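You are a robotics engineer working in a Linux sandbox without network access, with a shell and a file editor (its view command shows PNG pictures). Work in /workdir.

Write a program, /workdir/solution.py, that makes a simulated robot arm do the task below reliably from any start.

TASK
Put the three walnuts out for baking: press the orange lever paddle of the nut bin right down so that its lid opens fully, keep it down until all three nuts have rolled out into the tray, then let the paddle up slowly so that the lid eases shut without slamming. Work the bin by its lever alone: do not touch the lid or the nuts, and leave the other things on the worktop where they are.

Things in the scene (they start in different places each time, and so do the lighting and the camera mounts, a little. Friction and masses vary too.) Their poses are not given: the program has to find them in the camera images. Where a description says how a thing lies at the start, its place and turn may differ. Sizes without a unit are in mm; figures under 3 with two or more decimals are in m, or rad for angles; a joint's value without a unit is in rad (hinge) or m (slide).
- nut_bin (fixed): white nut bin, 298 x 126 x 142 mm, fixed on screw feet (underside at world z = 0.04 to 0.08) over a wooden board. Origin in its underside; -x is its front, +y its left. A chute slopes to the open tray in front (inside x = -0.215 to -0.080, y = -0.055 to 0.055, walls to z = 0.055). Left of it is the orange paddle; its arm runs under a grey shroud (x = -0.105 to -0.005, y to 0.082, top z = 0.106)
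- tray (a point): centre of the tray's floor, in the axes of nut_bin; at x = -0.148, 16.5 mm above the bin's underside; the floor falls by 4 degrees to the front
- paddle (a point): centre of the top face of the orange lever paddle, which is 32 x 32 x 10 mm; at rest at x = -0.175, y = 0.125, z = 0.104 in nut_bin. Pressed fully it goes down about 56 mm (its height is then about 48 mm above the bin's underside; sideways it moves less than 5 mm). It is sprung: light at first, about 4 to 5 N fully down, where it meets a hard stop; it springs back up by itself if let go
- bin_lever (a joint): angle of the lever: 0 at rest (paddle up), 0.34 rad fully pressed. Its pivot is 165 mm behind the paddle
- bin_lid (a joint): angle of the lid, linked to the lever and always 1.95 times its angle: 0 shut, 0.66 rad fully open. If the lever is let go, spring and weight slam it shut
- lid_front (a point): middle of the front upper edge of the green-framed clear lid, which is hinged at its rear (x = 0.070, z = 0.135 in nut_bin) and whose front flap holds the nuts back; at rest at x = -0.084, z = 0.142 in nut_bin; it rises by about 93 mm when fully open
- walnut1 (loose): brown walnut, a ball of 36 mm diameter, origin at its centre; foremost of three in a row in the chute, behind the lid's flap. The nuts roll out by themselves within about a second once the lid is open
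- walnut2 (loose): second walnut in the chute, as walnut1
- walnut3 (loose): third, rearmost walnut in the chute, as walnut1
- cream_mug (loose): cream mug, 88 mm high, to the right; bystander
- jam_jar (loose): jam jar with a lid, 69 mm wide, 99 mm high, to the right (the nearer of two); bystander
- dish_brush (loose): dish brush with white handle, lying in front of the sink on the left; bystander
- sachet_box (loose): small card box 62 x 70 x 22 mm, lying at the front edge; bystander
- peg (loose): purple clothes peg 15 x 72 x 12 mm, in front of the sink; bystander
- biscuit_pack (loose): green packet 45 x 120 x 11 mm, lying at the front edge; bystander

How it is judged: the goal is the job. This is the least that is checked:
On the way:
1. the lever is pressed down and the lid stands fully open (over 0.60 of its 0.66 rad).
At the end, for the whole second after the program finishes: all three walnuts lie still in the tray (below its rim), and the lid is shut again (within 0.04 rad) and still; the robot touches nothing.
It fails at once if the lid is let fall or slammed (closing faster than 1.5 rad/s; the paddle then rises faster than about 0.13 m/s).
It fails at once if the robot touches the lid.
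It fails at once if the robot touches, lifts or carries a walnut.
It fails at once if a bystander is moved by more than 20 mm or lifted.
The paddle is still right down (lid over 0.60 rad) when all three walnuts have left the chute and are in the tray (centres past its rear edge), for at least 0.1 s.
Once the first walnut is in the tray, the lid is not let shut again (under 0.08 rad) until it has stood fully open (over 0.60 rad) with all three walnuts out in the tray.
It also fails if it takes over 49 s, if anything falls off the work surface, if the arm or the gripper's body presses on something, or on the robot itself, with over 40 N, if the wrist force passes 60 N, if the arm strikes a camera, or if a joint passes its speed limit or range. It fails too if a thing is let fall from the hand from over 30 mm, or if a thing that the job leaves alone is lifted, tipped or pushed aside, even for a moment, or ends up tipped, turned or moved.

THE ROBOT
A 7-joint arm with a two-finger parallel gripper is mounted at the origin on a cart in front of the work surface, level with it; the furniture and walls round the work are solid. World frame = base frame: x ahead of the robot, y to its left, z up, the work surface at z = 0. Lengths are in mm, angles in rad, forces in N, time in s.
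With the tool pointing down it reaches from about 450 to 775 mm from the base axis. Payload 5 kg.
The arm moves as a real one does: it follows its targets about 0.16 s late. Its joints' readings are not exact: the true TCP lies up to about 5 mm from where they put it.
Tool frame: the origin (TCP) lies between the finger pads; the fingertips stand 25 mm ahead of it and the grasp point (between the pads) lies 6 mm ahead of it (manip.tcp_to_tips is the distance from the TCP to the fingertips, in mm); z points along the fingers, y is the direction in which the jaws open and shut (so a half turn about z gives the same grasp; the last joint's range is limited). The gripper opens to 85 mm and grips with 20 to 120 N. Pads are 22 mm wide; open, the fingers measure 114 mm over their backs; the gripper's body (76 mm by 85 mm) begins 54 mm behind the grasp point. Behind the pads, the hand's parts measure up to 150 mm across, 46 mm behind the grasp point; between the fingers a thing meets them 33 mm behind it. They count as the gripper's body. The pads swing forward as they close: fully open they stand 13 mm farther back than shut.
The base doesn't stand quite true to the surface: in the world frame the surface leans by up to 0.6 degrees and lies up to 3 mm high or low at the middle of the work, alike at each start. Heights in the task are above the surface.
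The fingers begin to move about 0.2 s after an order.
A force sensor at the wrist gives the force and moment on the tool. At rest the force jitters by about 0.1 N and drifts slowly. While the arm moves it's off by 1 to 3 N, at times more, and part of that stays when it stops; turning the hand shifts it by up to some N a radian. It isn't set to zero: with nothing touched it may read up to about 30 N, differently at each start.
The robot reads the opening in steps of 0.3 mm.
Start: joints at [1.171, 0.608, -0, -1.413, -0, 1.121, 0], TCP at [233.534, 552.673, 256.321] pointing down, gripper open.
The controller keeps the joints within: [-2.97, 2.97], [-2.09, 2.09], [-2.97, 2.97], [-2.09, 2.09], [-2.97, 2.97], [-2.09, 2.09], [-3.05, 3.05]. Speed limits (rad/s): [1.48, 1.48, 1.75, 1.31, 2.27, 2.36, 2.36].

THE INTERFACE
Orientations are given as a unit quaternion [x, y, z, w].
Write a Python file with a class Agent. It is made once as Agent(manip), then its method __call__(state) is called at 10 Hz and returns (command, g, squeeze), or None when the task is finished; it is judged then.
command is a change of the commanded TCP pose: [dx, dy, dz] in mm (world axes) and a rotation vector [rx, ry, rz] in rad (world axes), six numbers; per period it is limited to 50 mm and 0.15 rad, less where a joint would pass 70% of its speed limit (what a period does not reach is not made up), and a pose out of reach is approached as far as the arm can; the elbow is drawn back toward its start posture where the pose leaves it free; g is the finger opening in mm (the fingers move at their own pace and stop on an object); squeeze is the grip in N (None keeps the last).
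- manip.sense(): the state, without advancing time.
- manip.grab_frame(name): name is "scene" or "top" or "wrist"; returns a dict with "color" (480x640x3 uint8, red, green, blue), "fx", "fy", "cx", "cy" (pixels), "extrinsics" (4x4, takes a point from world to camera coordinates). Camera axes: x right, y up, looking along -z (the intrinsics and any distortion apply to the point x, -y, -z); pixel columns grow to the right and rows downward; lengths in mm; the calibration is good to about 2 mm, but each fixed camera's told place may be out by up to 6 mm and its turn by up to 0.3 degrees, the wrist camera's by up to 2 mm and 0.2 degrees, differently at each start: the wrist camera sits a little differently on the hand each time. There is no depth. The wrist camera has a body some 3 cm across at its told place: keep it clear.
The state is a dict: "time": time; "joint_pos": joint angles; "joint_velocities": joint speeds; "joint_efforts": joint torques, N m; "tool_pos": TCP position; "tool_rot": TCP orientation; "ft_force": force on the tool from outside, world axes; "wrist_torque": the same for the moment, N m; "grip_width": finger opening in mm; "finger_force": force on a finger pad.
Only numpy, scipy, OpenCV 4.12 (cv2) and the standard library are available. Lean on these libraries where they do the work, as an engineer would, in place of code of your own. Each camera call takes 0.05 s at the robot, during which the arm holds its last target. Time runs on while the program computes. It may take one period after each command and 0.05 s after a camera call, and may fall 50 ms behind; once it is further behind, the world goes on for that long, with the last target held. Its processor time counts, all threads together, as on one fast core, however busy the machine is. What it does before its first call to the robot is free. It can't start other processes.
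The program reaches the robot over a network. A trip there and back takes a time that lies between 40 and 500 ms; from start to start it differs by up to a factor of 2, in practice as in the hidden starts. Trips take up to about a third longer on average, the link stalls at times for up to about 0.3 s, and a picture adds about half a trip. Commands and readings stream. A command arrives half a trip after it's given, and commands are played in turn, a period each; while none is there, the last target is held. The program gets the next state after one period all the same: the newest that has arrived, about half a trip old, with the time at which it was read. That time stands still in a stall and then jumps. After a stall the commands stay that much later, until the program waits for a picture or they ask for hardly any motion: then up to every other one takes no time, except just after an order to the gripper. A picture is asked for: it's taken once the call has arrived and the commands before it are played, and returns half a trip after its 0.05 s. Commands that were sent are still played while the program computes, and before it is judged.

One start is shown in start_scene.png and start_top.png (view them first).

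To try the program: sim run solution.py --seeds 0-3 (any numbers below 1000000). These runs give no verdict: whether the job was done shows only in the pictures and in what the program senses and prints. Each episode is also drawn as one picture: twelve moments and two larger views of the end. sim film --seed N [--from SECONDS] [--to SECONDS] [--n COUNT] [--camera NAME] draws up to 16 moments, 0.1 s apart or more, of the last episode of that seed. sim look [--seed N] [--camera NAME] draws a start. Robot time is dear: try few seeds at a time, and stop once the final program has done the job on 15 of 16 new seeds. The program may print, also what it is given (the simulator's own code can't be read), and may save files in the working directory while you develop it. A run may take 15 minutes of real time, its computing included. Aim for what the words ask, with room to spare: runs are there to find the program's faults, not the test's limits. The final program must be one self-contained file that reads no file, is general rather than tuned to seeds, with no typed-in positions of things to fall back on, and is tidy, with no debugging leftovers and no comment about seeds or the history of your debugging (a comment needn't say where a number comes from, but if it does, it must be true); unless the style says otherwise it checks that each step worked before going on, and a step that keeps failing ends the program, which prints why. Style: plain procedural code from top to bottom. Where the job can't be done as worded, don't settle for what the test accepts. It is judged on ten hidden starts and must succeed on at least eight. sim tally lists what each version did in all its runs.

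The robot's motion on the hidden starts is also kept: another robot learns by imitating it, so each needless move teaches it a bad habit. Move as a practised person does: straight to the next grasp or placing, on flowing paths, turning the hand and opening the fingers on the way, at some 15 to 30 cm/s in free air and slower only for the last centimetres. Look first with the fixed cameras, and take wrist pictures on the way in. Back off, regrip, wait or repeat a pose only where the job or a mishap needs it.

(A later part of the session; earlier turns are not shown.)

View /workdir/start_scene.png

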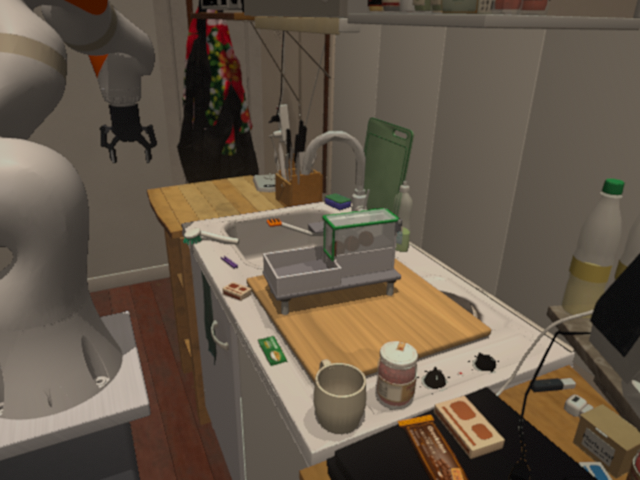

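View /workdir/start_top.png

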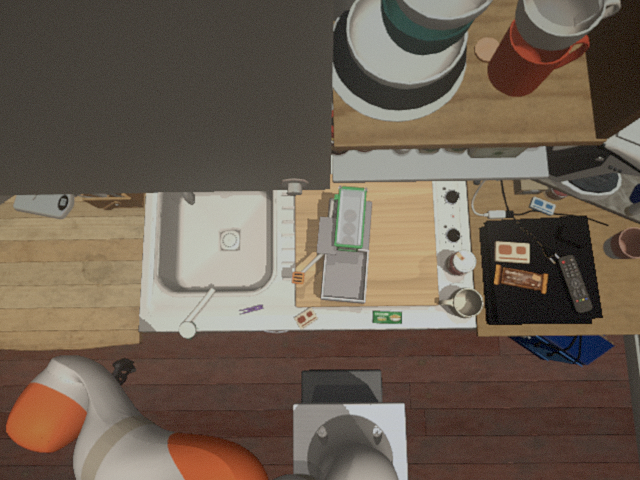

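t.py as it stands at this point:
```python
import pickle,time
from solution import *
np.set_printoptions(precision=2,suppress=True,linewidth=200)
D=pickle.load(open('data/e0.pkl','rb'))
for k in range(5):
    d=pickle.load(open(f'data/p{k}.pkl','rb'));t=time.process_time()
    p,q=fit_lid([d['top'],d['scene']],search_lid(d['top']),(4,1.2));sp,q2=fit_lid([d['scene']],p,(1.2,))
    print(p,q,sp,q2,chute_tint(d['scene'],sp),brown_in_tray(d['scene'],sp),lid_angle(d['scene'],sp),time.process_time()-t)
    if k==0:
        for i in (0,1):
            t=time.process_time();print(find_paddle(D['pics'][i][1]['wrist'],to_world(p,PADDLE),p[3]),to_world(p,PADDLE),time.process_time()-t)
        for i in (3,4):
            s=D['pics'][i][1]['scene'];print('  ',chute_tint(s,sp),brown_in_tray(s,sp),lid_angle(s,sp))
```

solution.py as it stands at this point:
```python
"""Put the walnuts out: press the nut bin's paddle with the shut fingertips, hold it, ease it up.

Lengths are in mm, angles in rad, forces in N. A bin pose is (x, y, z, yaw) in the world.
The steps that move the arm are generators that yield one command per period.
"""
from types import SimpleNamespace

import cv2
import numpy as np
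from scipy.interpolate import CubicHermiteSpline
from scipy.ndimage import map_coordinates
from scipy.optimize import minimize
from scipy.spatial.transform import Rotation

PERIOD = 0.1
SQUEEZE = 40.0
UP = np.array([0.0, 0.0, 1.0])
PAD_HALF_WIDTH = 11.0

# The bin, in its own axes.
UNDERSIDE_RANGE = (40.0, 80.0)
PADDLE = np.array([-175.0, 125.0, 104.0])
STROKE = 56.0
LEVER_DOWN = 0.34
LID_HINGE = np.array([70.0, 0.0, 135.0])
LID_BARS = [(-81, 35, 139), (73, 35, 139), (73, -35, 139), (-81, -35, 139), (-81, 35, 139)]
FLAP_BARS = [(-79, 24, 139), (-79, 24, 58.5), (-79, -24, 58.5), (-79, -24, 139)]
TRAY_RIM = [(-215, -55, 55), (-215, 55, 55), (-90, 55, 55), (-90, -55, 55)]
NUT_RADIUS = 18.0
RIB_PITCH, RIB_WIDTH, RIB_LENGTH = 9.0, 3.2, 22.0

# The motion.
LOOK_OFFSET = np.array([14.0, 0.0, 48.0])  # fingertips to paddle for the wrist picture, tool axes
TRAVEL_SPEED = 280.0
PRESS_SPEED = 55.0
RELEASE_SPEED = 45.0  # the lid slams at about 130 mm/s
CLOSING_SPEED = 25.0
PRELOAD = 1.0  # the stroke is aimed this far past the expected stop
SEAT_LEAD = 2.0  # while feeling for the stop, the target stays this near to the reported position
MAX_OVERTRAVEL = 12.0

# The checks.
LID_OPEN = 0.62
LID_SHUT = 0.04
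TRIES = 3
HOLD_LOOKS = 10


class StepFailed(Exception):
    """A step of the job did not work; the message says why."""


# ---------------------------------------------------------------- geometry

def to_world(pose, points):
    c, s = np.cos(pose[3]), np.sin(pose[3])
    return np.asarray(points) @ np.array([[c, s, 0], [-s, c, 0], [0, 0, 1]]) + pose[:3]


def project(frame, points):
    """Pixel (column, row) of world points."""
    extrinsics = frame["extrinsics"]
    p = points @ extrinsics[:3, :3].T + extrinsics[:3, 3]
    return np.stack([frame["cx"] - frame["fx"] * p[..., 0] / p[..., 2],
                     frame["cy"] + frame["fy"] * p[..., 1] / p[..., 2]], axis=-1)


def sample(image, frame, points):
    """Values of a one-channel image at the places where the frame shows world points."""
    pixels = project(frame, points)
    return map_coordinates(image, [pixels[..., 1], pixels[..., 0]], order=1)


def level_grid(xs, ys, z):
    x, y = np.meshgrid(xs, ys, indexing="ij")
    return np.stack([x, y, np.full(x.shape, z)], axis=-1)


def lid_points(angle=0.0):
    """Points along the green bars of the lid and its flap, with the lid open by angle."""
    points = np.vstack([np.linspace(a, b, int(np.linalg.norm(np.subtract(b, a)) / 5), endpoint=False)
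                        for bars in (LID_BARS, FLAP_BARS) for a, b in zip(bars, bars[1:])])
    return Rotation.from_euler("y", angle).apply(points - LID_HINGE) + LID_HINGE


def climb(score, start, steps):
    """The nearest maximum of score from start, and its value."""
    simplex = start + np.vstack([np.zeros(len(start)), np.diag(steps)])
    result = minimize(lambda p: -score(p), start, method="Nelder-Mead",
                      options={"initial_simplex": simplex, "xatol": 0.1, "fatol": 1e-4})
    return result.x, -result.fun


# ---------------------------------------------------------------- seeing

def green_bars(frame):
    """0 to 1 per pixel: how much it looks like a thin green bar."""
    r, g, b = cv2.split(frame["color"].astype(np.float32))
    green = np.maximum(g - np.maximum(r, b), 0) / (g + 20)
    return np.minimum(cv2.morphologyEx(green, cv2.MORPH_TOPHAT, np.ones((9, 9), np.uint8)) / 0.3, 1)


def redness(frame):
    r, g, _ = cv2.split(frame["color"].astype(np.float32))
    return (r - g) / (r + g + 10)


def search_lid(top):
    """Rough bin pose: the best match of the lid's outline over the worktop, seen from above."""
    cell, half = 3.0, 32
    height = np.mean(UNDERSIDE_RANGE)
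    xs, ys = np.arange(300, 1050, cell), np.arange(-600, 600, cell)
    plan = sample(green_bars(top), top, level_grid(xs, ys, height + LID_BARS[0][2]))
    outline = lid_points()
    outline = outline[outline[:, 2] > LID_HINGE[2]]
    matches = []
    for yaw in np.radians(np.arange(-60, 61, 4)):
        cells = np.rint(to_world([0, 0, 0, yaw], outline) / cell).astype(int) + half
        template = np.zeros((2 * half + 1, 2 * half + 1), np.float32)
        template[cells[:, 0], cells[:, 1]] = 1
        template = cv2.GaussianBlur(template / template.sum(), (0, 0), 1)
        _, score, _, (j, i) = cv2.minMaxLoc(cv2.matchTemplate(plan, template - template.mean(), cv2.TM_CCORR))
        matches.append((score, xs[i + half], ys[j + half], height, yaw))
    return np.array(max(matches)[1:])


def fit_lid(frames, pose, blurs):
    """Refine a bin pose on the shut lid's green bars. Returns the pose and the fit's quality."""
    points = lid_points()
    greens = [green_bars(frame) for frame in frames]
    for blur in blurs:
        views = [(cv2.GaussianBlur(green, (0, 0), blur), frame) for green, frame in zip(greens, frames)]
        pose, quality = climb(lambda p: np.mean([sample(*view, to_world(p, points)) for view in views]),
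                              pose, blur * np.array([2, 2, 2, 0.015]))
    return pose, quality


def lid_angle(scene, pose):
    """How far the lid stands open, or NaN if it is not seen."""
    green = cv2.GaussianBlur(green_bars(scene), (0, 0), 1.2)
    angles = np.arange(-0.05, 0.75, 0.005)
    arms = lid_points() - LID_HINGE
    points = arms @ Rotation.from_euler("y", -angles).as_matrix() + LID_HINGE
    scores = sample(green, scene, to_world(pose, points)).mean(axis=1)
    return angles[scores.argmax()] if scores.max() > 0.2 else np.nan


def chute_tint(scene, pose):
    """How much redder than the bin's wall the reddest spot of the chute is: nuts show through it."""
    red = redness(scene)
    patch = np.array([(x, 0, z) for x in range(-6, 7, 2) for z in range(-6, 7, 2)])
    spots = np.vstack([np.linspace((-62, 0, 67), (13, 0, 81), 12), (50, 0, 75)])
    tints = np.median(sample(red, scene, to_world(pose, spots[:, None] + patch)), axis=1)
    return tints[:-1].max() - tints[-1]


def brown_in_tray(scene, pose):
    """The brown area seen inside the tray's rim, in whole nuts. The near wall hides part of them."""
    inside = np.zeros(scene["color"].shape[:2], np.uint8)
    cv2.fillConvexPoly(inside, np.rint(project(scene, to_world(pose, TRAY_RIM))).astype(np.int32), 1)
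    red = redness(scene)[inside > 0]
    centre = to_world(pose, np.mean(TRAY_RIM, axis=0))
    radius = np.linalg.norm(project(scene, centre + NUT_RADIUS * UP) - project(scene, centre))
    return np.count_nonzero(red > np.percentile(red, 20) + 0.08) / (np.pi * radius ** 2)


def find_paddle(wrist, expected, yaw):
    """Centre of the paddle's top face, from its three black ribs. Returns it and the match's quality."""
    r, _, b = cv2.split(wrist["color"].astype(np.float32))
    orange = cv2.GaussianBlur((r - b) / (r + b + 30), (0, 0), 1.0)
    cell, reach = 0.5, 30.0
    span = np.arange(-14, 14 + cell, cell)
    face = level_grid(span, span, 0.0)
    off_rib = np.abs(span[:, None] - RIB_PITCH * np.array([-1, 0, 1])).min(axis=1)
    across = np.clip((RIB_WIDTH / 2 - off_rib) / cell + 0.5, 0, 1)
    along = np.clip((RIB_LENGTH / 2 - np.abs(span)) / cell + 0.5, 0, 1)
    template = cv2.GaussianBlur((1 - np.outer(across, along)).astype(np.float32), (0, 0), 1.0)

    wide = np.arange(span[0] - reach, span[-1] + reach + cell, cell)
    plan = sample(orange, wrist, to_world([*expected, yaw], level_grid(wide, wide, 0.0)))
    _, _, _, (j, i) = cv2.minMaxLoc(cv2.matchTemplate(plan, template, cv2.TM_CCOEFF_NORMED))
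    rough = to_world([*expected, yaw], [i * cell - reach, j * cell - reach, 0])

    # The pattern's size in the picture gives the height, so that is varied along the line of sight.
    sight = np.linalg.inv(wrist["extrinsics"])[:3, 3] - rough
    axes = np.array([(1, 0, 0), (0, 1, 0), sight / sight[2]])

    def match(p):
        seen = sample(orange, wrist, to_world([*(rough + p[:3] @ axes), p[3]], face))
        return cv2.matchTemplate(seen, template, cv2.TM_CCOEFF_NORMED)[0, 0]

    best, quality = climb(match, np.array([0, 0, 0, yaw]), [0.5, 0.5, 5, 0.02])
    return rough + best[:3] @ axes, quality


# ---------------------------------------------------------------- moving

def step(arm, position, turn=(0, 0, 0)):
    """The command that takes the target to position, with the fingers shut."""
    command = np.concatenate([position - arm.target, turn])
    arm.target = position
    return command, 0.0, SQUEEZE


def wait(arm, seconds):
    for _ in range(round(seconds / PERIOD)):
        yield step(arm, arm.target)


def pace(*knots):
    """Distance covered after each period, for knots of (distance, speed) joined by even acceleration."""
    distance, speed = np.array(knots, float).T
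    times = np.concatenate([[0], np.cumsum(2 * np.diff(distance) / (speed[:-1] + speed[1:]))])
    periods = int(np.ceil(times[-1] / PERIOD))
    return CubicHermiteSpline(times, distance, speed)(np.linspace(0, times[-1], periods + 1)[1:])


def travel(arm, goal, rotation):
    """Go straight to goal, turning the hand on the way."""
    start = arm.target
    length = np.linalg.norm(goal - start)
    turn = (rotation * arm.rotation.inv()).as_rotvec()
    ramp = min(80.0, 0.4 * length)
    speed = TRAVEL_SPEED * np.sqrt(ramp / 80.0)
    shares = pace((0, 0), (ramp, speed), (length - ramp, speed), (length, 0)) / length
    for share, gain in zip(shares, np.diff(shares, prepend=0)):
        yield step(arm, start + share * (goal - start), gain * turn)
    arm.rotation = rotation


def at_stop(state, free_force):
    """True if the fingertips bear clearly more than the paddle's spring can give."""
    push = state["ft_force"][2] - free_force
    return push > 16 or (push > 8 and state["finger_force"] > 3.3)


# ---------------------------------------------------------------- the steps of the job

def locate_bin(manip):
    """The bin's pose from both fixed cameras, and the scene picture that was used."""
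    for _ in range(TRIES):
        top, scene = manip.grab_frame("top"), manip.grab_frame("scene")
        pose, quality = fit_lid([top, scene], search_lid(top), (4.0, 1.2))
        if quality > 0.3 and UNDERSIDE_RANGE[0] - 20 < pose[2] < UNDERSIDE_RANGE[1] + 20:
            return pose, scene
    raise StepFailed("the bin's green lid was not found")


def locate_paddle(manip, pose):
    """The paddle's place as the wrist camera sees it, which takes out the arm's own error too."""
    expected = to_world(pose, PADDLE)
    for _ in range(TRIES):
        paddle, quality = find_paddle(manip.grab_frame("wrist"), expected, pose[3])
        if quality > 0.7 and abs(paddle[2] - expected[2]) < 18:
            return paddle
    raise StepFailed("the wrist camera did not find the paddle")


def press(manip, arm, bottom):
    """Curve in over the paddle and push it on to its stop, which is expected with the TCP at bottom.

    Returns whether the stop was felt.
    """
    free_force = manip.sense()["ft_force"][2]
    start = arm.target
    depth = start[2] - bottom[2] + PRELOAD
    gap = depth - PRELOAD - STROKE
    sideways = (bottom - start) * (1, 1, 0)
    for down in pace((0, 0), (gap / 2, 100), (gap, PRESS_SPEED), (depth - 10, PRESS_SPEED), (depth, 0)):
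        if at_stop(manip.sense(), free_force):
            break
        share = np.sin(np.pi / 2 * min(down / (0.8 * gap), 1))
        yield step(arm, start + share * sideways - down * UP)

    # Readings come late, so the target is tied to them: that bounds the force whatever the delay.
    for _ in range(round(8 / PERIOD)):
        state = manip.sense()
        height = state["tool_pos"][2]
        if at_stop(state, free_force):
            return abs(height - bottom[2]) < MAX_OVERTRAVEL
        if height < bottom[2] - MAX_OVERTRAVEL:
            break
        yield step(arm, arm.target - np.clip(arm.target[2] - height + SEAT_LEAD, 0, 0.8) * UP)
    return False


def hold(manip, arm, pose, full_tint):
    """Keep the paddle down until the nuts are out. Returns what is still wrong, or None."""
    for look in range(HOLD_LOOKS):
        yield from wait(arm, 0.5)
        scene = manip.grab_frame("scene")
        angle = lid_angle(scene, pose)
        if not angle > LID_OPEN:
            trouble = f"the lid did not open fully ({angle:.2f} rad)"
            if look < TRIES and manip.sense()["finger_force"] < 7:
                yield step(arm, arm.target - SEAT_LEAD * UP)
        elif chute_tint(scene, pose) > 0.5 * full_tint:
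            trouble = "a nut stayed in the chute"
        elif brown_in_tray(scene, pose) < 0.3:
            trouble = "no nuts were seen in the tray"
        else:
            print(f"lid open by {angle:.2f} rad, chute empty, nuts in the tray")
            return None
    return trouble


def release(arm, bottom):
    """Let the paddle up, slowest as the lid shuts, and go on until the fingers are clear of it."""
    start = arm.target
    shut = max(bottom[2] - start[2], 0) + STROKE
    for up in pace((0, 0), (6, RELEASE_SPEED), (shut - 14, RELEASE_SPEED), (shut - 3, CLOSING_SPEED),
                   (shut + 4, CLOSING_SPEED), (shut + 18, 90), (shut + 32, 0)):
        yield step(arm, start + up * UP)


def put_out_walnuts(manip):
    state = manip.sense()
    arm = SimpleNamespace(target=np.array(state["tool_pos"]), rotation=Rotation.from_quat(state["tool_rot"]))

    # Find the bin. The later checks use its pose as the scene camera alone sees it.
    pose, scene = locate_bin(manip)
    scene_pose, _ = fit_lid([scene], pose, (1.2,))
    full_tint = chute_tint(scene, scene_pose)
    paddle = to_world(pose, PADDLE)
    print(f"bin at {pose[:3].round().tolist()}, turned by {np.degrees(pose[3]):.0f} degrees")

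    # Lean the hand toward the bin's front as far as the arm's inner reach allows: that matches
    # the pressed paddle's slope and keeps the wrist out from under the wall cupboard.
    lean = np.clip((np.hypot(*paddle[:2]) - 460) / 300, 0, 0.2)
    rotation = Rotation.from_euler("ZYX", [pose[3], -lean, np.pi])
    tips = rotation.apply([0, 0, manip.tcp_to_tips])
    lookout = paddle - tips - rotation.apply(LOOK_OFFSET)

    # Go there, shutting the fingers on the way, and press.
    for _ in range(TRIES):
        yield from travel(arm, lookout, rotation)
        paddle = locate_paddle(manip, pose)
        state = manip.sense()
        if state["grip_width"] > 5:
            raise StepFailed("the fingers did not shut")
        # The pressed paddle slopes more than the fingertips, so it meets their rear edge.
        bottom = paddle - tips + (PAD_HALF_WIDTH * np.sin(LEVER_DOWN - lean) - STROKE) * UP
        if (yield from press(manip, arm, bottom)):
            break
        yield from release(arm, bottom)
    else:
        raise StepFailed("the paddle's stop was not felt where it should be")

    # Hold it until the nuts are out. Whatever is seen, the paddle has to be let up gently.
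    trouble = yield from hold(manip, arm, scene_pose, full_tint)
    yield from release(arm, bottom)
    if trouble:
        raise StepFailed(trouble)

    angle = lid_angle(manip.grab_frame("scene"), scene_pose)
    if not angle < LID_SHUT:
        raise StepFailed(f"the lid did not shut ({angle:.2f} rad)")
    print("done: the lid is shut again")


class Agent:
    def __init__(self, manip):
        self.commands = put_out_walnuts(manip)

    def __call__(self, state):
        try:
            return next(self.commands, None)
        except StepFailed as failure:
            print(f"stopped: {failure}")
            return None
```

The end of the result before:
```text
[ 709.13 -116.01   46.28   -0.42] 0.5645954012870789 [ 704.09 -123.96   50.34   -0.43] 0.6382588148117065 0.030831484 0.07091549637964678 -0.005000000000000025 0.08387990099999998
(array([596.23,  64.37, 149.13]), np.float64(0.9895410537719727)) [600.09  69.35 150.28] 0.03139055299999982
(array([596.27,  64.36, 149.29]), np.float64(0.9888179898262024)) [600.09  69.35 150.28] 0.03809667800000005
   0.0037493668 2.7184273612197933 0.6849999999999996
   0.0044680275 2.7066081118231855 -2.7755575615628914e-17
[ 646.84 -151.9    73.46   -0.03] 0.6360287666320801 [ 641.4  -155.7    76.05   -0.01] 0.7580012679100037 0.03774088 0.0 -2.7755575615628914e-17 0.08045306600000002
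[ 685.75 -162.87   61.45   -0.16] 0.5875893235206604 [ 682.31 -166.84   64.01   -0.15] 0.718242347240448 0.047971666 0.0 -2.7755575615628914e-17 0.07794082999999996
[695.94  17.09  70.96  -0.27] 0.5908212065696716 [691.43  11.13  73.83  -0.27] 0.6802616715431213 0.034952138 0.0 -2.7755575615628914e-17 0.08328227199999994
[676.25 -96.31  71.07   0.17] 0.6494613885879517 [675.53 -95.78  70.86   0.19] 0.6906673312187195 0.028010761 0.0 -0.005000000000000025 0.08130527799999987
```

```bash
cd /workdir; cat solution.py tail.py > dev.py; sim run dev.py --seeds 6-9
cat > an.py <<'E'
import pickle,glob,sys,os
from solution import *
np.set_printoptions(precision=1,suppress=True,linewidth=200)
rows=[]
for n in sorted(glob.glob('data/r*.pkl'),key=os.path.getmtime)[-int(sys.argv[1]):]:
    D=pickle.load(open(n,'rb'));L=D['loc'];print(n,'lean %.2f'%L['lean'],'wrist-fixed',L['paddle']-to_world(L['pose'],PADDLE),'bottom',L['bottom'],'tint0 %.3f'%L['full_tint'])
    ims=[]
    for k,s,f in D['pics'][2:]:
        if k=='wrist': print('  wrist q %.2f'%find_paddle(f,to_world(L['pose'],PADDLE),L['pose'][3])[1],s['time']);ims.append(f['color'][90:450,140:620])
        else:
            print('  scene t %.1f angle %.3f tint %.3f brown %.2f'%(s['time'],lid_angle(f,L['scene_pose']),chute_tint(f,L['scene_pose']),brown_in_tray(f,L['scene_pose'])))
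            ims.append(cv2.resize(f['color'][150:330,220:460],None,fx=2,fy=2))
    rows.append(np.hstack([ims[0]]+ims[-2:]))
    f0=D['log'][0][1]['ft_force'][2]
    c=[(s['tool_pos'][2]-L['bottom'][2],s['finger_force'],s['ft_force'][2]-f0,P[2]-L['bottom'][2],s['time']) for P,s in D['log']]
    c=np.array(c);i=c[:,1].argmax();print('  min z %.1f cmd %.1f ff %.1f'%(c[:,0].min(),c[:,3].min(),c[i,1]))
    if len(sys.argv)>2: print(c[24:i+6].T)
cv2.imwrite('pics/z.png',np.vstack(rows)[...,::-1])
E
python3 an.py 4 v
```

View /workdir/pics/z.png

```text
seed 6: ran (12.9 s, 0.07 s of it while the program computed)
  peaks (forces smoothed over 0.04 s; joint_speed as a share of its limit): {'wrist_N': 16.03, 'joint_speed': 0.42}
  printed:
    bin at [686.0, -163.0, 61.0], turned by -9 degrees
    lid open by 0.68 rad, chute empty, nuts in the tray
    done: the lid is shut again
    /workdir/data/r686_-163.pkl
seed 7: ran (11.64 s, 0.09 s of it while the program computed)
  peaks (forces smoothed over 0.04 s; joint_speed as a share of its limit): {'wrist_N': 18.07, 'joint_speed': 0.28}
  printed:
    bin at [696.0, 17.0, 71.0], turned by -15 degrees
    lid open by 0.67 rad, chute empty, nuts in the tray
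    done: the lid is shut again
    /workdir/data/r696_17.pkl
seed 8: ran (11.35 s, 0.08 s of it while the program computed)
  peaks (forces smoothed over 0.04 s; joint_speed as a share of its limit): {'wrist_N': 18.76, 'joint_speed': 0.38}
  printed:
    bin at [683.0, -5.0, 56.0], turned by 7 degrees
    lid open by 0.69 rad, chute empty, nuts in the tray
    done: the lid is shut again
    /workdir/data/r683_-5.pkl
seed 9: ran (11.72 s, 0.07 s of it while the program computed)
  peaks (forces smoothed over 0.04 s; joint_speed as a share of its limit): {'wrist_N': 19.41, 'joint_speed': 0.38}
  printed:
    bin at [659.0, -58.0, 70.0], turned by 5 degrees
    lid open by 0.68 rad, chute empty, nuts in the tray
    done: the lid is shut again
    /workdir/data/r659_-58.pkl
seed 6 drawn, picture: /workdir/pics/film_10_6.png
seed 7 drawn, picture: /workdir/pics/film_10_7.png
seed 8 drawn, picture: /workdir/pics/film_10_8.png
seed 9 drawn, picture: /workdir/pics/film_10_9.png
4 run
data/r696_17.pkl lean 0.20 wrist-fixed [ 1.8 -4.4  4.2] bottom [557.  180.6 149.3] tint0 0.035
  wrist q 0.98 3.4583
  scene t 7.5 angle 0.675 tint 0.003 brown 2.12
  scene t 10.2 angle -0.000 tint 0.005 brown 2.10
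  min z -3.4 cmd -4.1 ff 7.9
[[94.5 94.5 94.5 94.  92.3 89.3 81.8 74.  66.7 59.8 54.8 50.5 44.1 37.4 32.9 26.2 21.4 16.2 11.5  6.5  2.8  0.9 -0.1 -0.5 -0.6 -0.7 -1.  -1.5 -1.9 -2.1 -2.3 -2.5 -2.9 -3.2 -3.3 -3.4 -3.4 -3.4 -3.4
  -2.8 -1.6  1.2]
 [ 0.   0.   0.   0.   0.   0.   0.   0.   0.   0.   0.8  1.8  1.9  2.1  2.2  2.2  2.3  2.2  2.1  2.1  2.1  2.1  2.1  2.1  2.1  2.2  2.2  2.1  2.2  3.1  3.7  4.3  6.1  7.1  7.6  7.8  7.9  7.9  7.7
   5.6  2.1  2.3]
 [ 0.1 -0.1  0.1  0.3  0.6 -0.3  0.6 -0.3 -0.1 -0.5  2.9  3.2  4.3  3.3  4.   3.7  3.9  5.4  5.   5.4  5.   5.2  5.6  6.   5.7  6.   6.   5.9  6.1  7.8  9.3 10.9 14.3 16.3 17.2 17.6 18.1 17.8 17.5
  12.5  5.1  4.5]
 [89.6 83.4 74.8 66.  58.9 53.3 48.  42.6 37.2 31.9 26.5 21.2 15.8 10.4  5.5  1.9 -0.3 -1.  -1.  -1.  -1.  -1.1 -1.9 -2.5 -2.6 -2.7 -3.  -3.5 -3.9 -4.1 -4.1 -4.1 -4.1 -4.1 -4.1 -3.4 -1.   2.8  7.2
  11.5 15.8 20.1]
 [ 3.6  3.7  3.8  3.9  4.   4.   4.2  4.3  4.4  4.5  4.5  4.6  4.7  4.9  4.9  5.1  5.2  5.3  5.3  5.5  5.6  5.7  5.8  5.8  6.   6.1  6.2  6.2  6.3  6.5  6.6  6.6  6.8  6.9  7.   7.   7.5  7.7  7.7
   7.8  7.9  8.1]]
data/r686_-163.pkl lean 0.20 wrist-fixed [ 3.9 -1.7 -2.6] bottom [531.8 -12.5 132.9] tint0 0.046
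  wrist q 0.99 4.1583
  scene t 8.6 angle 0.680 tint 0.015 brown 3.24
  scene t 11.5 angle -0.000 tint 0.003 brown 3.26
  min z -4.1 cmd -4.7 ff 7.2
[[108.2 107.  106.2 105.1 104.1 101.4 101.4 101.4 101.   99.8  97.5  91.5  85.7  77.5  68.   62.6  54.8  50.   44.1  39.1  32.8  27.4  23.8  19.4  11.6   7.7   4.1   1.1  -0.1  -0.5  -0.6  -0.6
   -0.8  -1.   -1.7  -2.1  -2.2  -2.3  -2.7  -3.1  -3.4  -3.6  -3.8  -4.   -4.1  -4.1  -4.1  -4.1  -3.9  -2.8  -0.4]
 [  0.    0.    0.    0.    0.    0.    0.    0.    0.    0.    0.    0.    0.    0.    0.    0.    0.3   1.7   1.9   2.    2.2   2.2   2.2   2.3   2.1   2.1   2.1   2.1   2.1   2.1   2.1   2.1
    2.1   2.1   2.1   2.1   2.1   2.1   2.1   3.4   4.5   5.3   6.    6.7   7.    7.2   7.2   7.1   6.5   2.3   2.2]
 [  0.9   0.1   0.5  -0.5   0.5   0.4  -0.2   0.2   0.7   0.9   1.    0.4   0.7   0.3  -0.5  -0.6   0.4   3.9   4.4   4.5   4.2   3.7   4.2   4.7   5.5   6.2   5.5   5.3   5.5   5.6   5.5   5.5
    5.8   5.8   5.7   5.7   6.3   6.    6.1   8.7  11.1  12.2  13.9  15.2  16.   16.1  16.2  15.9  14.6   5.5   4.8]
 [102.1 101.7 101.4 101.4 100.3  97.1  91.8  84.3  75.   66.5  59.5  53.8  48.4  43.   37.6  32.2  26.8  21.4  16.   10.6   5.6   1.9  -0.3  -1.   -1.   -1.   -1.   -1.   -1.8  -2.5  -2.6  -2.6
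   -2.8  -3.   -3.7  -4.1  -4.2  -4.3  -4.7  -4.7  -4.7  -4.7  -4.7  -4.7  -3.9  -1.5   2.4   6.7  11.1  15.4  19.8]
 [  3.2   3.3   3.4   3.5   3.6   4.3   4.4   4.5   4.6   4.7   4.8   4.9   5.    5.1   5.2   5.3   5.4   5.5   5.6   5.7   5.8   5.9   6.    6.    6.2   6.3   6.4   6.5   6.6   6.7   6.8   6.8
    7.    7.    7.1   7.3   7.4   7.4   7.6   7.7   7.8   7.9   8.    8.1   8.2   8.7   8.8   8.9   9.    9.1   9.2]]
data/r683_-5.pkl lean 0.14 wrist-fixed [3.7 3.7 0.2] bottom [493.2 100.1 130.7] tint0 0.035
  wrist q 0.97 3.525
  scene t 7.3 angle 0.690 tint 0.001 brown 2.55
  scene t 10.0 angle -0.000 tint 0.001 brown 2.53
  min z -3.7 cmd -4.3 ff 8.7
[[103.3 102.3  99.3  99.2  98.7  97.2  94.9  89.6  84.   73.9  66.7  59.4  53.6  48.   43.1  37.3  33.8  27.1  21.4  16.2  12.    6.6   3.3   1.   -0.2  -0.6  -0.7  -0.9  -1.5  -2.   -2.3  -2.6
   -3.   -3.4  -3.6  -3.7  -3.7  -3.7  -3.7  -3.6  -2.7  -0.4   2.5]
 [  0.    0.    0.    0.    0.    0.    0.    0.    0.    0.    0.    0.    1.4   1.7   1.9   2.    2.1   2.4   2.4   2.3   2.1   2.2   2.2   2.2   2.2   2.1   2.1   2.2   2.2   2.2   3.2   4.4
    5.9   7.3   8.2   8.5   8.6   8.7   8.6   8.    4.8   2.2   2.4]
 [ -0.2   0.   -0.2   0.4   0.2  -0.2   0.4  -0.    0.3  -0.2  -0.2  -0.6   3.    2.7   3.5   3.8   3.8   4.    4.6   4.5   5.3   5.    5.2   5.    5.4   5.3   5.7   5.8   5.6   5.9   7.8   9.9
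   13.4  16.   17.9  18.5  18.6  18.5  18.4  17.2  10.6   4.8   3.5]
 [ 99.2  98.1  94.9  89.5  82.   72.8  64.7  58.1  52.7  47.4  42.1  36.7  31.4  26.1  20.8  15.5  10.2   5.3   1.8  -0.3  -1.   -1.   -1.   -1.   -1.8  -2.6  -2.7  -2.9  -3.5  -4.   -4.3  -4.3
   -4.3  -4.3  -4.3  -4.3  -3.5  -1.2   2.7   7.   11.3  15.7  20. ]
 [  3.    3.1   3.6   3.7   3.8   3.9   4.    4.1   4.2   4.3   4.4   4.5   4.6   4.7   4.8   4.9   5.    5.1   5.2   5.3   5.4   5.5   5.6   5.7   5.8   5.9   6.    6.1   6.2   6.3   6.4   6.5
    6.6   6.7   6.8   6.9   7.    7.4   7.5   7.6   7.7   7.8   7.9]]
data/r659_-58.pkl lean 0.06 wrist-fixed [-0.3 -9.8 -4.6] bottom [472.1  41.4 141.1] tint0 0.044
  wrist q 0.96 3.75
  scene t 7.6 angle 0.685 tint 0.004 brown 2.76
  scene t 10.3 angle -0.000 tint 0.001 brown 2.79
  min z -2.2 cmd -2.7 ff 9.0
[[106.4 105.9 105.5 104.7 104.7 104.6 104.3 102.2  98.8  93.9  87.3  80.   71.2  63.9  59.1  53.   49.3  44.1  38.5  33.2  29.7  22.2  17.   11.5   7.6   4.1   1.1  -0.1  -0.5  -0.7  -0.7  -0.8
   -1.4  -1.9  -2.1  -2.2  -2.2  -2.2  -2.2  -2.2  -1.9  -0.4   1.8]
 [  0.    0.    0.    0.    0.    0.    0.    0.    0.    0.    0.    0.    0.    0.    0.    1.7   1.7   2.1   2.2   2.4   2.4   2.4   2.3   2.2   2.2   2.2   2.2   2.2   2.7   3.2   3.3   3.7
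    5.9   7.7   8.5   8.8   8.9   9.    9.    8.9   8.    2.2   2.3]
 [  0.2  -0.4   1.2  -0.1  -0.5  -0.3  -0.2   0.2   0.1   0.3   0.6  -0.1  -0.3  -0.1  -0.5   3.5   3.3   3.7   3.8   4.1   4.8   4.3   5.    5.1   5.6   5.2   4.8   5.    6.2   7.2   7.4   8.6
   13.   16.6  18.4  18.8  19.1  19.1  19.1  19.   16.8   4.5   3.9]
 [104.7 104.7 103.7 100.9  96.1  89.5  80.9  71.9  64.2  57.8  52.5  47.2  41.9  36.6  31.3  26.   20.7  15.4  10.2   5.3   1.8  -0.3  -1.   -1.   -1.   -1.   -1.   -1.8  -2.5  -2.7  -2.7  -2.7
   -2.7  -2.7  -2.7  -2.7  -1.9   0.6   4.6   9.1  13.5  18.   22.5]
 [  3.1   3.2   3.3   3.9   4.    4.1   4.1   4.3   4.4   4.5   4.6   4.7   4.8   4.9   4.9   5.1   5.1   5.2   5.3   5.5   5.5   5.7   5.8   5.9   6.    6.    6.2   6.2   6.3   6.5   6.6   6.6
    6.8   6.9   7.    7.1   7.2   7.7   7.8   7.9   8.    8.1   8.2]]
```

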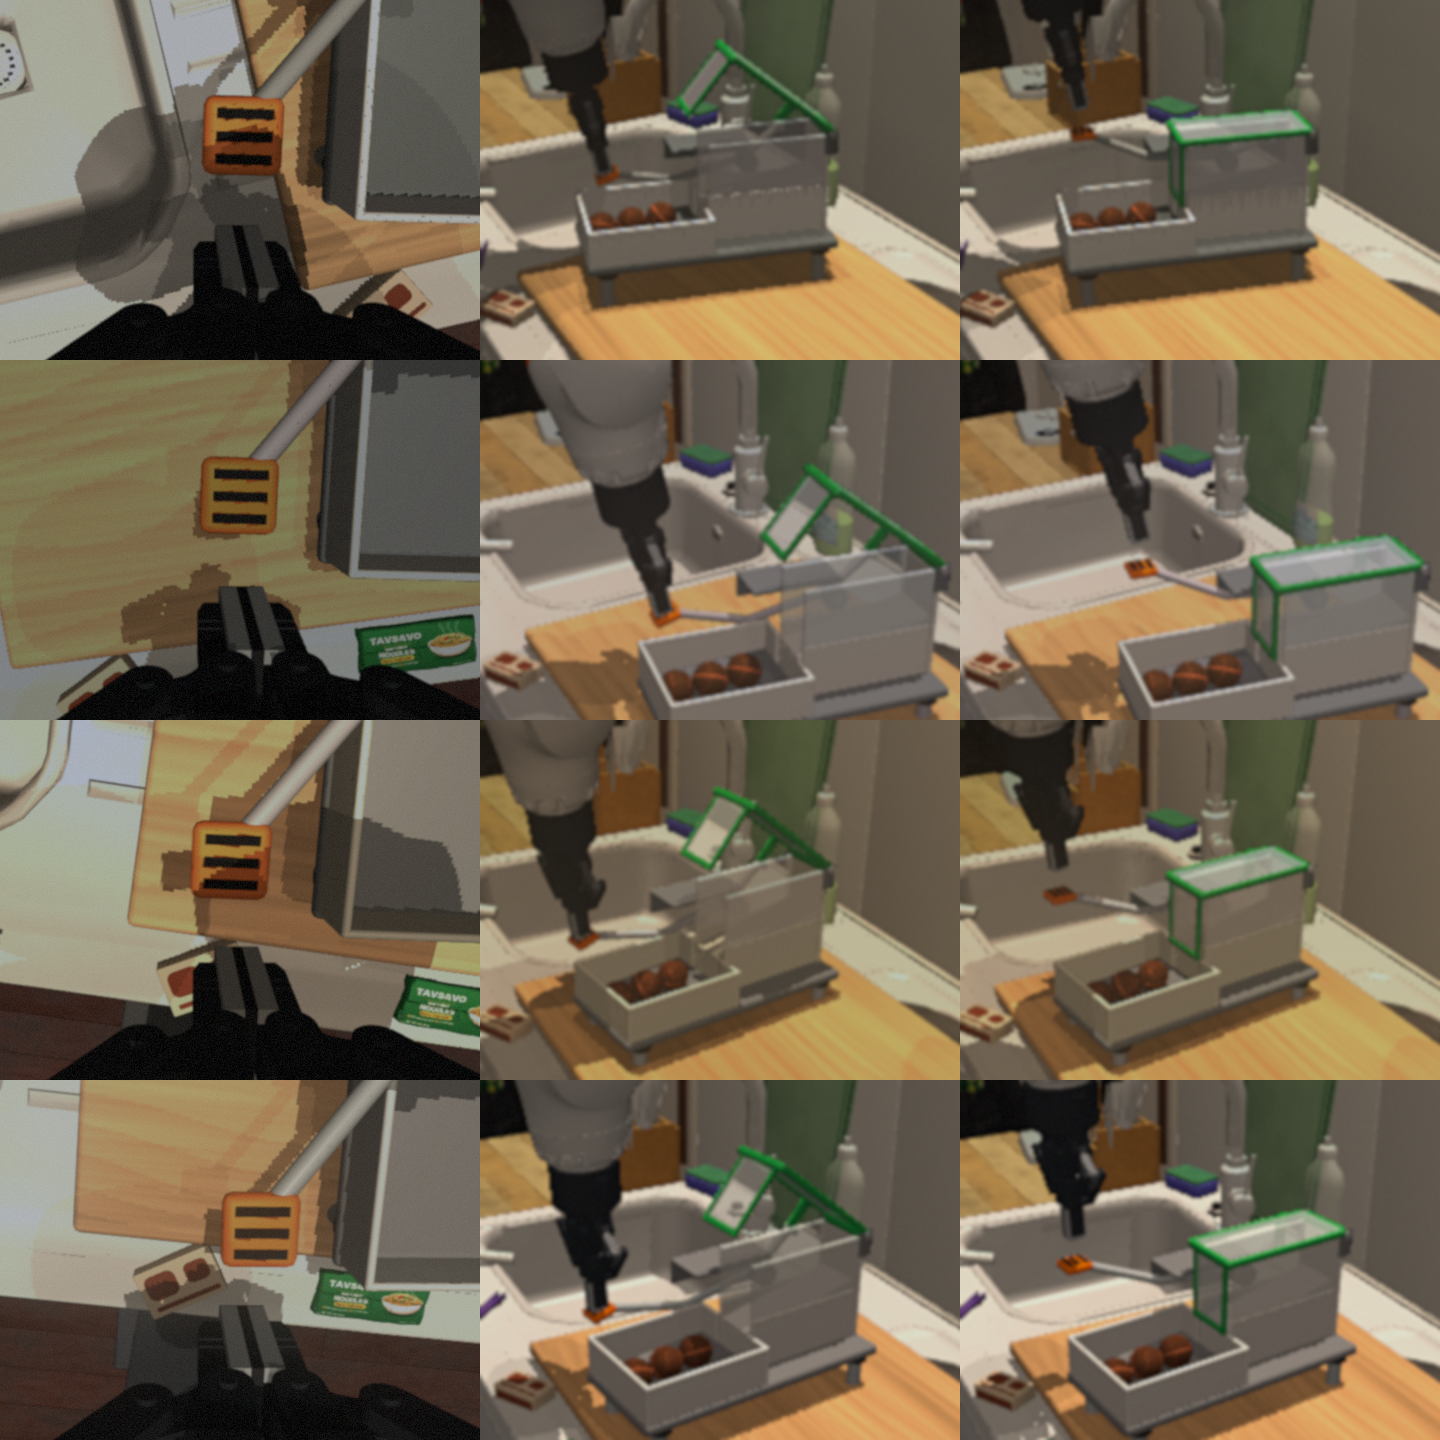

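View /workdir/pics/film_10_7.png

```bash
cd /workdir; cat > t.py <<'E'
import pickle,glob
from solution import *
np.set_printoptions(precision=0,suppress=True,linewidth=200)
for n in glob.glob('data/r*.pkl'):
    D=pickle.load(open(n,'rb'));p=D['loc']['scene_pose'];print(n)
    for k,s,f in D['pics']:
        if k!='scene':continue
        red=redness(f);patch=np.array([(x,0,z) for x in range(-6,7,2) for z in range(-6,7,2)])
        for dz in (0,-4):
            spots=np.vstack([np.linspace((-62,0,67+dz),(13,0,81+dz),12),(50,0,75)])
            t=np.median(sample(red,f,to_world(p,spots[:,None]+patch)),axis=1);print(dz,(t[:-1]-t[-1])*1000,end='   ')
        print()
E
python3 t.py; sim film --seed 9 --from 5 --to 11.7 --n 16 --camera scene
```

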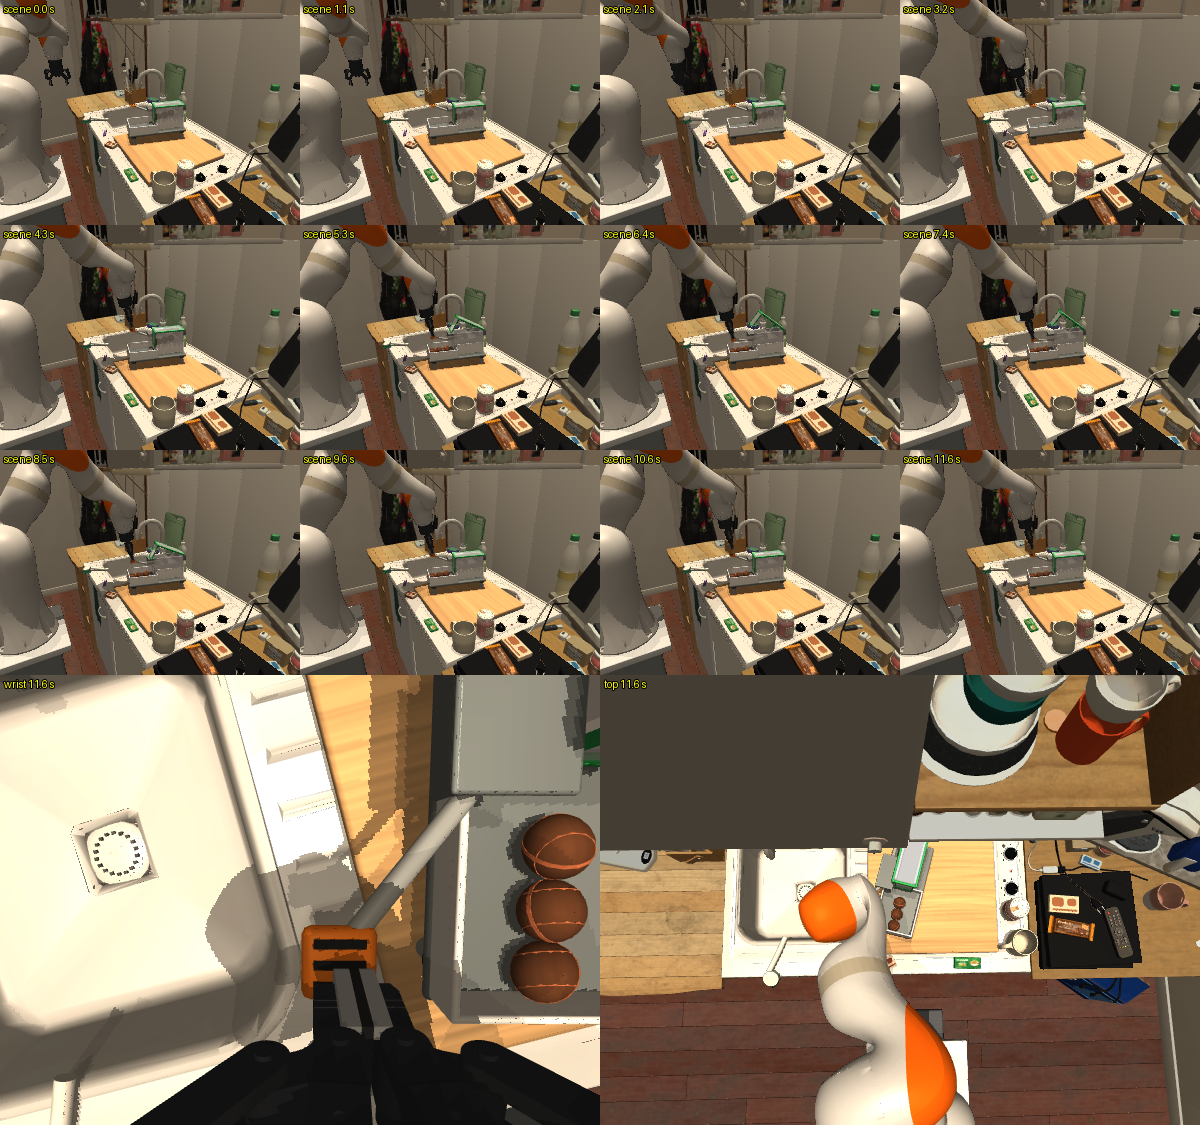

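```text
data/r683_-5.pkl
0 [-198. -131.   35.   24.   23.   26.   35.   31.   25.   23.   24.   27.]   -4 [-198. -142.   35.   25.   21.   24.   33.   32.   25.   22.   23.   25.]   
0 [-6. -5. -1. -0.  1.  1.  1.  0.  0.  0.  1. -1.]   -4 [-9. -7. -2.  0.  1.  1.  0.  0.  0.  1.  0.  0.]   
0 [-176. -122.   -1.    0.    0.    1.    0.    1.    0.   -0.   -0.   -1.]   -4 [-180. -122.    1.    2.    1.    1.    2.    1.    1.   -0.   -0.   -0.]   
data/r659_-58.pkl
0 [-224. -113.   44.   41.   40.   44.   44.   41.   40.   34.   34.   40.]   -4 [-269. -153.   38.   36.   35.   41.   39.   36.   36.   32.   32.   36.]   
0 [ 4.  3. -2. -1. -1. -1. -1. -1. -1. -1. -1. -0.]   -4 [ 5.  3. -2. -0. -0. -1. -1. -0. -0. -1. -1. -0.]   
0 [-139.  -87.   -4.   -1.   -0.   -0.   -0.   -0.   -0.    1.   -0.   -0.]   -4 [-136.  -90.   -3.   -0.    0.    0.   -0.   -0.   -0.    0.   -0.   -0.]   
data/r686_-163.pkl
0 [35. 46. 28. 20. 19. 23. 26. 26. 25. 20. 21. 24.]   -4 [25. 45. 26. 19. 18. 21. 23. 22. 21. 19. 19. 21.]   
0 [15.  2.  0.  0.  0.  0.  0.  0. -1. -2. -2. -2.]   -4 [17.  1.  0.  0. -0. -0. -0. -1. -1. -1. -2. -2.]   
0 [ 1.  3.  2.  2.  1.  0.  0.  1.  1.  1. -1. -2.]   -4 [-1.  3.  2.  1.  1. -0. -0.  1.  1.  0. -0. -1.]   
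data/r696_17.pkl
0 [32. 32. 35. 26. 26. 34. 35. 29. 22. 21. 29. 32.]   -4 [31. 30. 32. 25. 23. 33. 31. 28. 19. 18. 26. 31.]   
0 [ 3.  2.  1.  1.  1.  1.  2.  1. -0. -1. -2. -2.]   -4 [ 1.  1.  0.  0.  0.  1.  1.  1.  0. -0. -1. -1.]   
0 [4. 5. 4. 3. 3. 3. 2. 2. 1. 1. 0. 0.]   -4 [3. 3. 3. 3. 3. 2. 2. 2. 1. 2. 2. 2.]   
picture: /workdir/pics/part_0_9.png
```

View /workdir/pics/part_0_9.png

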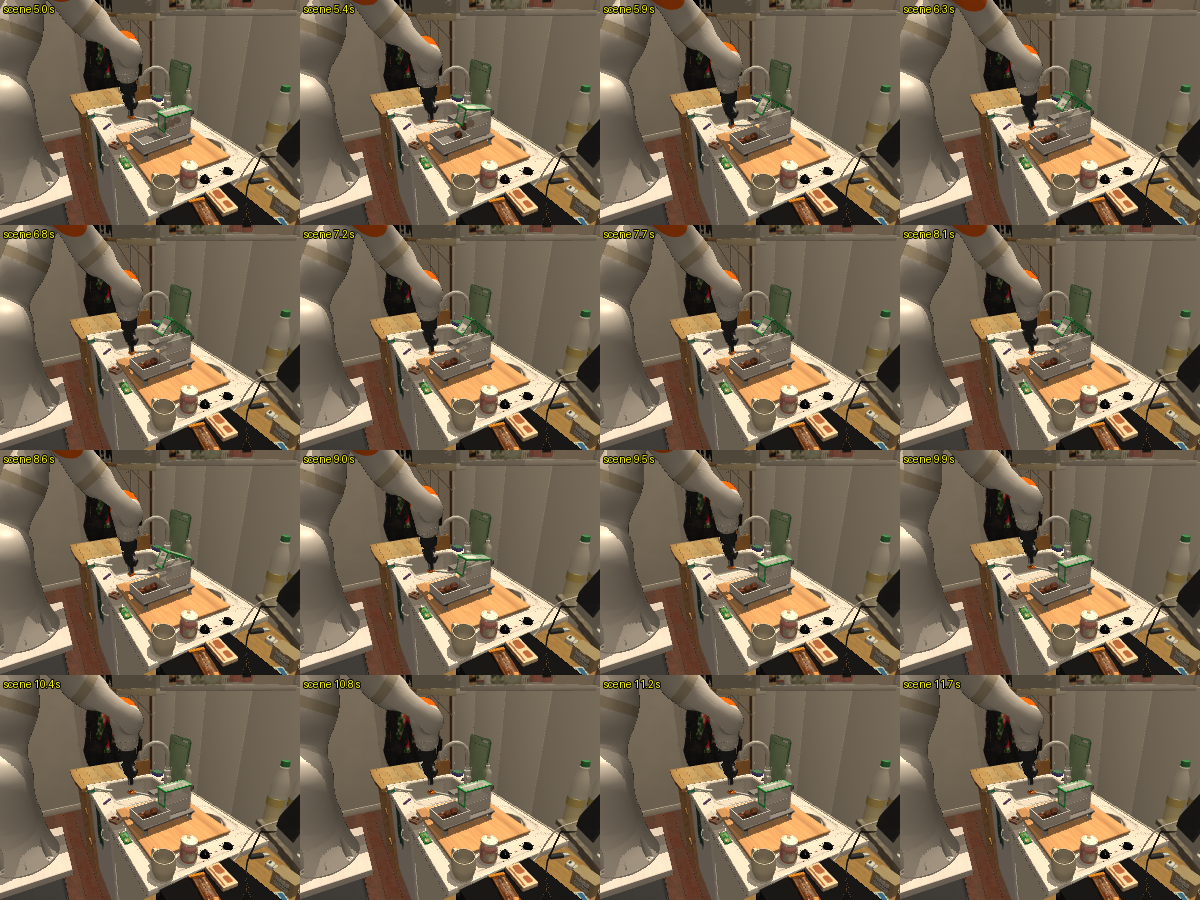

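```bash
cd /workdir; python3 - <<'E'
s=open('solution.py').read()
def r(a,b):
    global s
    assert s.count(a)==1,a
    s=s.replace(a,b)
r("PRELOAD = 1.0 ","PRELOAD = 3.0 ")
r("(-62, 0, 67), (13, 0, 81), 12","(-54, 0, 68), (13, 0, 81), 11")
r("> 0.5 * full_tint","> 0.4 * full_tint")
r("""        yield from wait(arm, 0.5)
        scene = manip""","""        scene = manip""")
r("""            return None
    return trouble""","""            return None
        yield from wait(arm, 0.5)
    return trouble""")
r("pose) < 0.3:","pose) < 0.5:")
r("""        state = manip.sense()
        if state["grip_width"] > 5:""","""        if manip.sense()["grip_width"] > 5:""")
open('solution.py','w').write(s)
E
sim run solution.py --seeds 100-105
```

```text
seed 100: ran (10.77 s)
  peaks (forces smoothed over 0.04 s; joint_speed as a share of its limit): {'wrist_N': 15.8, 'joint_speed': 0.37}
  printed:
    bin at [680.0, -166.0, 60.0], turned by -22 degrees
    lid open by 0.68 rad, chute empty, nuts in the tray
    done: the lid is shut again
seed 101: ran (11.03 s)
  peaks (forces smoothed over 0.04 s; joint_speed as a share of its limit): {'wrist_N': 18.14, 'joint_speed': 0.4}
  printed:
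    bin at [662.0, -54.0, 72.0], turned by -1 degrees
    lid open by 0.68 rad, chute empty, nuts in the tray
    done: the lid is shut again
seed 102: ran (10.37 s)
  peaks (forces smoothed over 0.04 s; joint_speed as a share of its limit): {'wrist_N': 24.7, 'joint_speed': 0.35}
  printed:
    bin at [655.0, 16.0, 73.0], turned by -13 degrees
    lid open by 0.68 rad, chute empty, nuts in the tray
    done: the lid is shut again
seed 103: ran (17.67 s)
  peaks (forces smoothed over 0.04 s; joint_speed as a share of its limit): {'wrist_N': 19.1, 'joint_speed': 0.43}
  printed:
    bin at [685.0, -115.0, 37.0], turned by 11 degrees
    stopped: a nut stayed in the chute
seed 104: ran (10.51 s)
  peaks (forces smoothed over 0.04 s; joint_speed as a share of its limit): {'wrist_N': 18.13, 'joint_speed': 0.39}
  printed:
    bin at [666.0, -141.0, 46.0], turned by -19 degrees
    lid open by 0.67 rad, chute empty, nuts in the tray
    done: the lid is shut again
seed 105: ran (10.61 s)
  peaks (forces smoothed over 0.04 s; joint_speed as a share of its limit): {'wrist_N': 15.8, 'joint_speed': 0.38}
  printed:
    bin at [679.0, 8.0, 46.0], turned by -5 degrees
    lid open by 0.67 rad, chute empty, nuts in the tray
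    done: the lid is shut again
seed 100 drawn, picture: /workdir/pics/film_16_100.png
seed 101 drawn, picture: /workdir/pics/film_16_101.png
seed 102 drawn, picture: /workdir/pics/film_16_102.png
seed 103 drawn, picture: /workdir/pics/film_16_103.png
seed 104 drawn, picture: /workdir/pics/film_16_104.png
seed 105 drawn, picture: /workdir/pics/film_16_105.png
6 run
```

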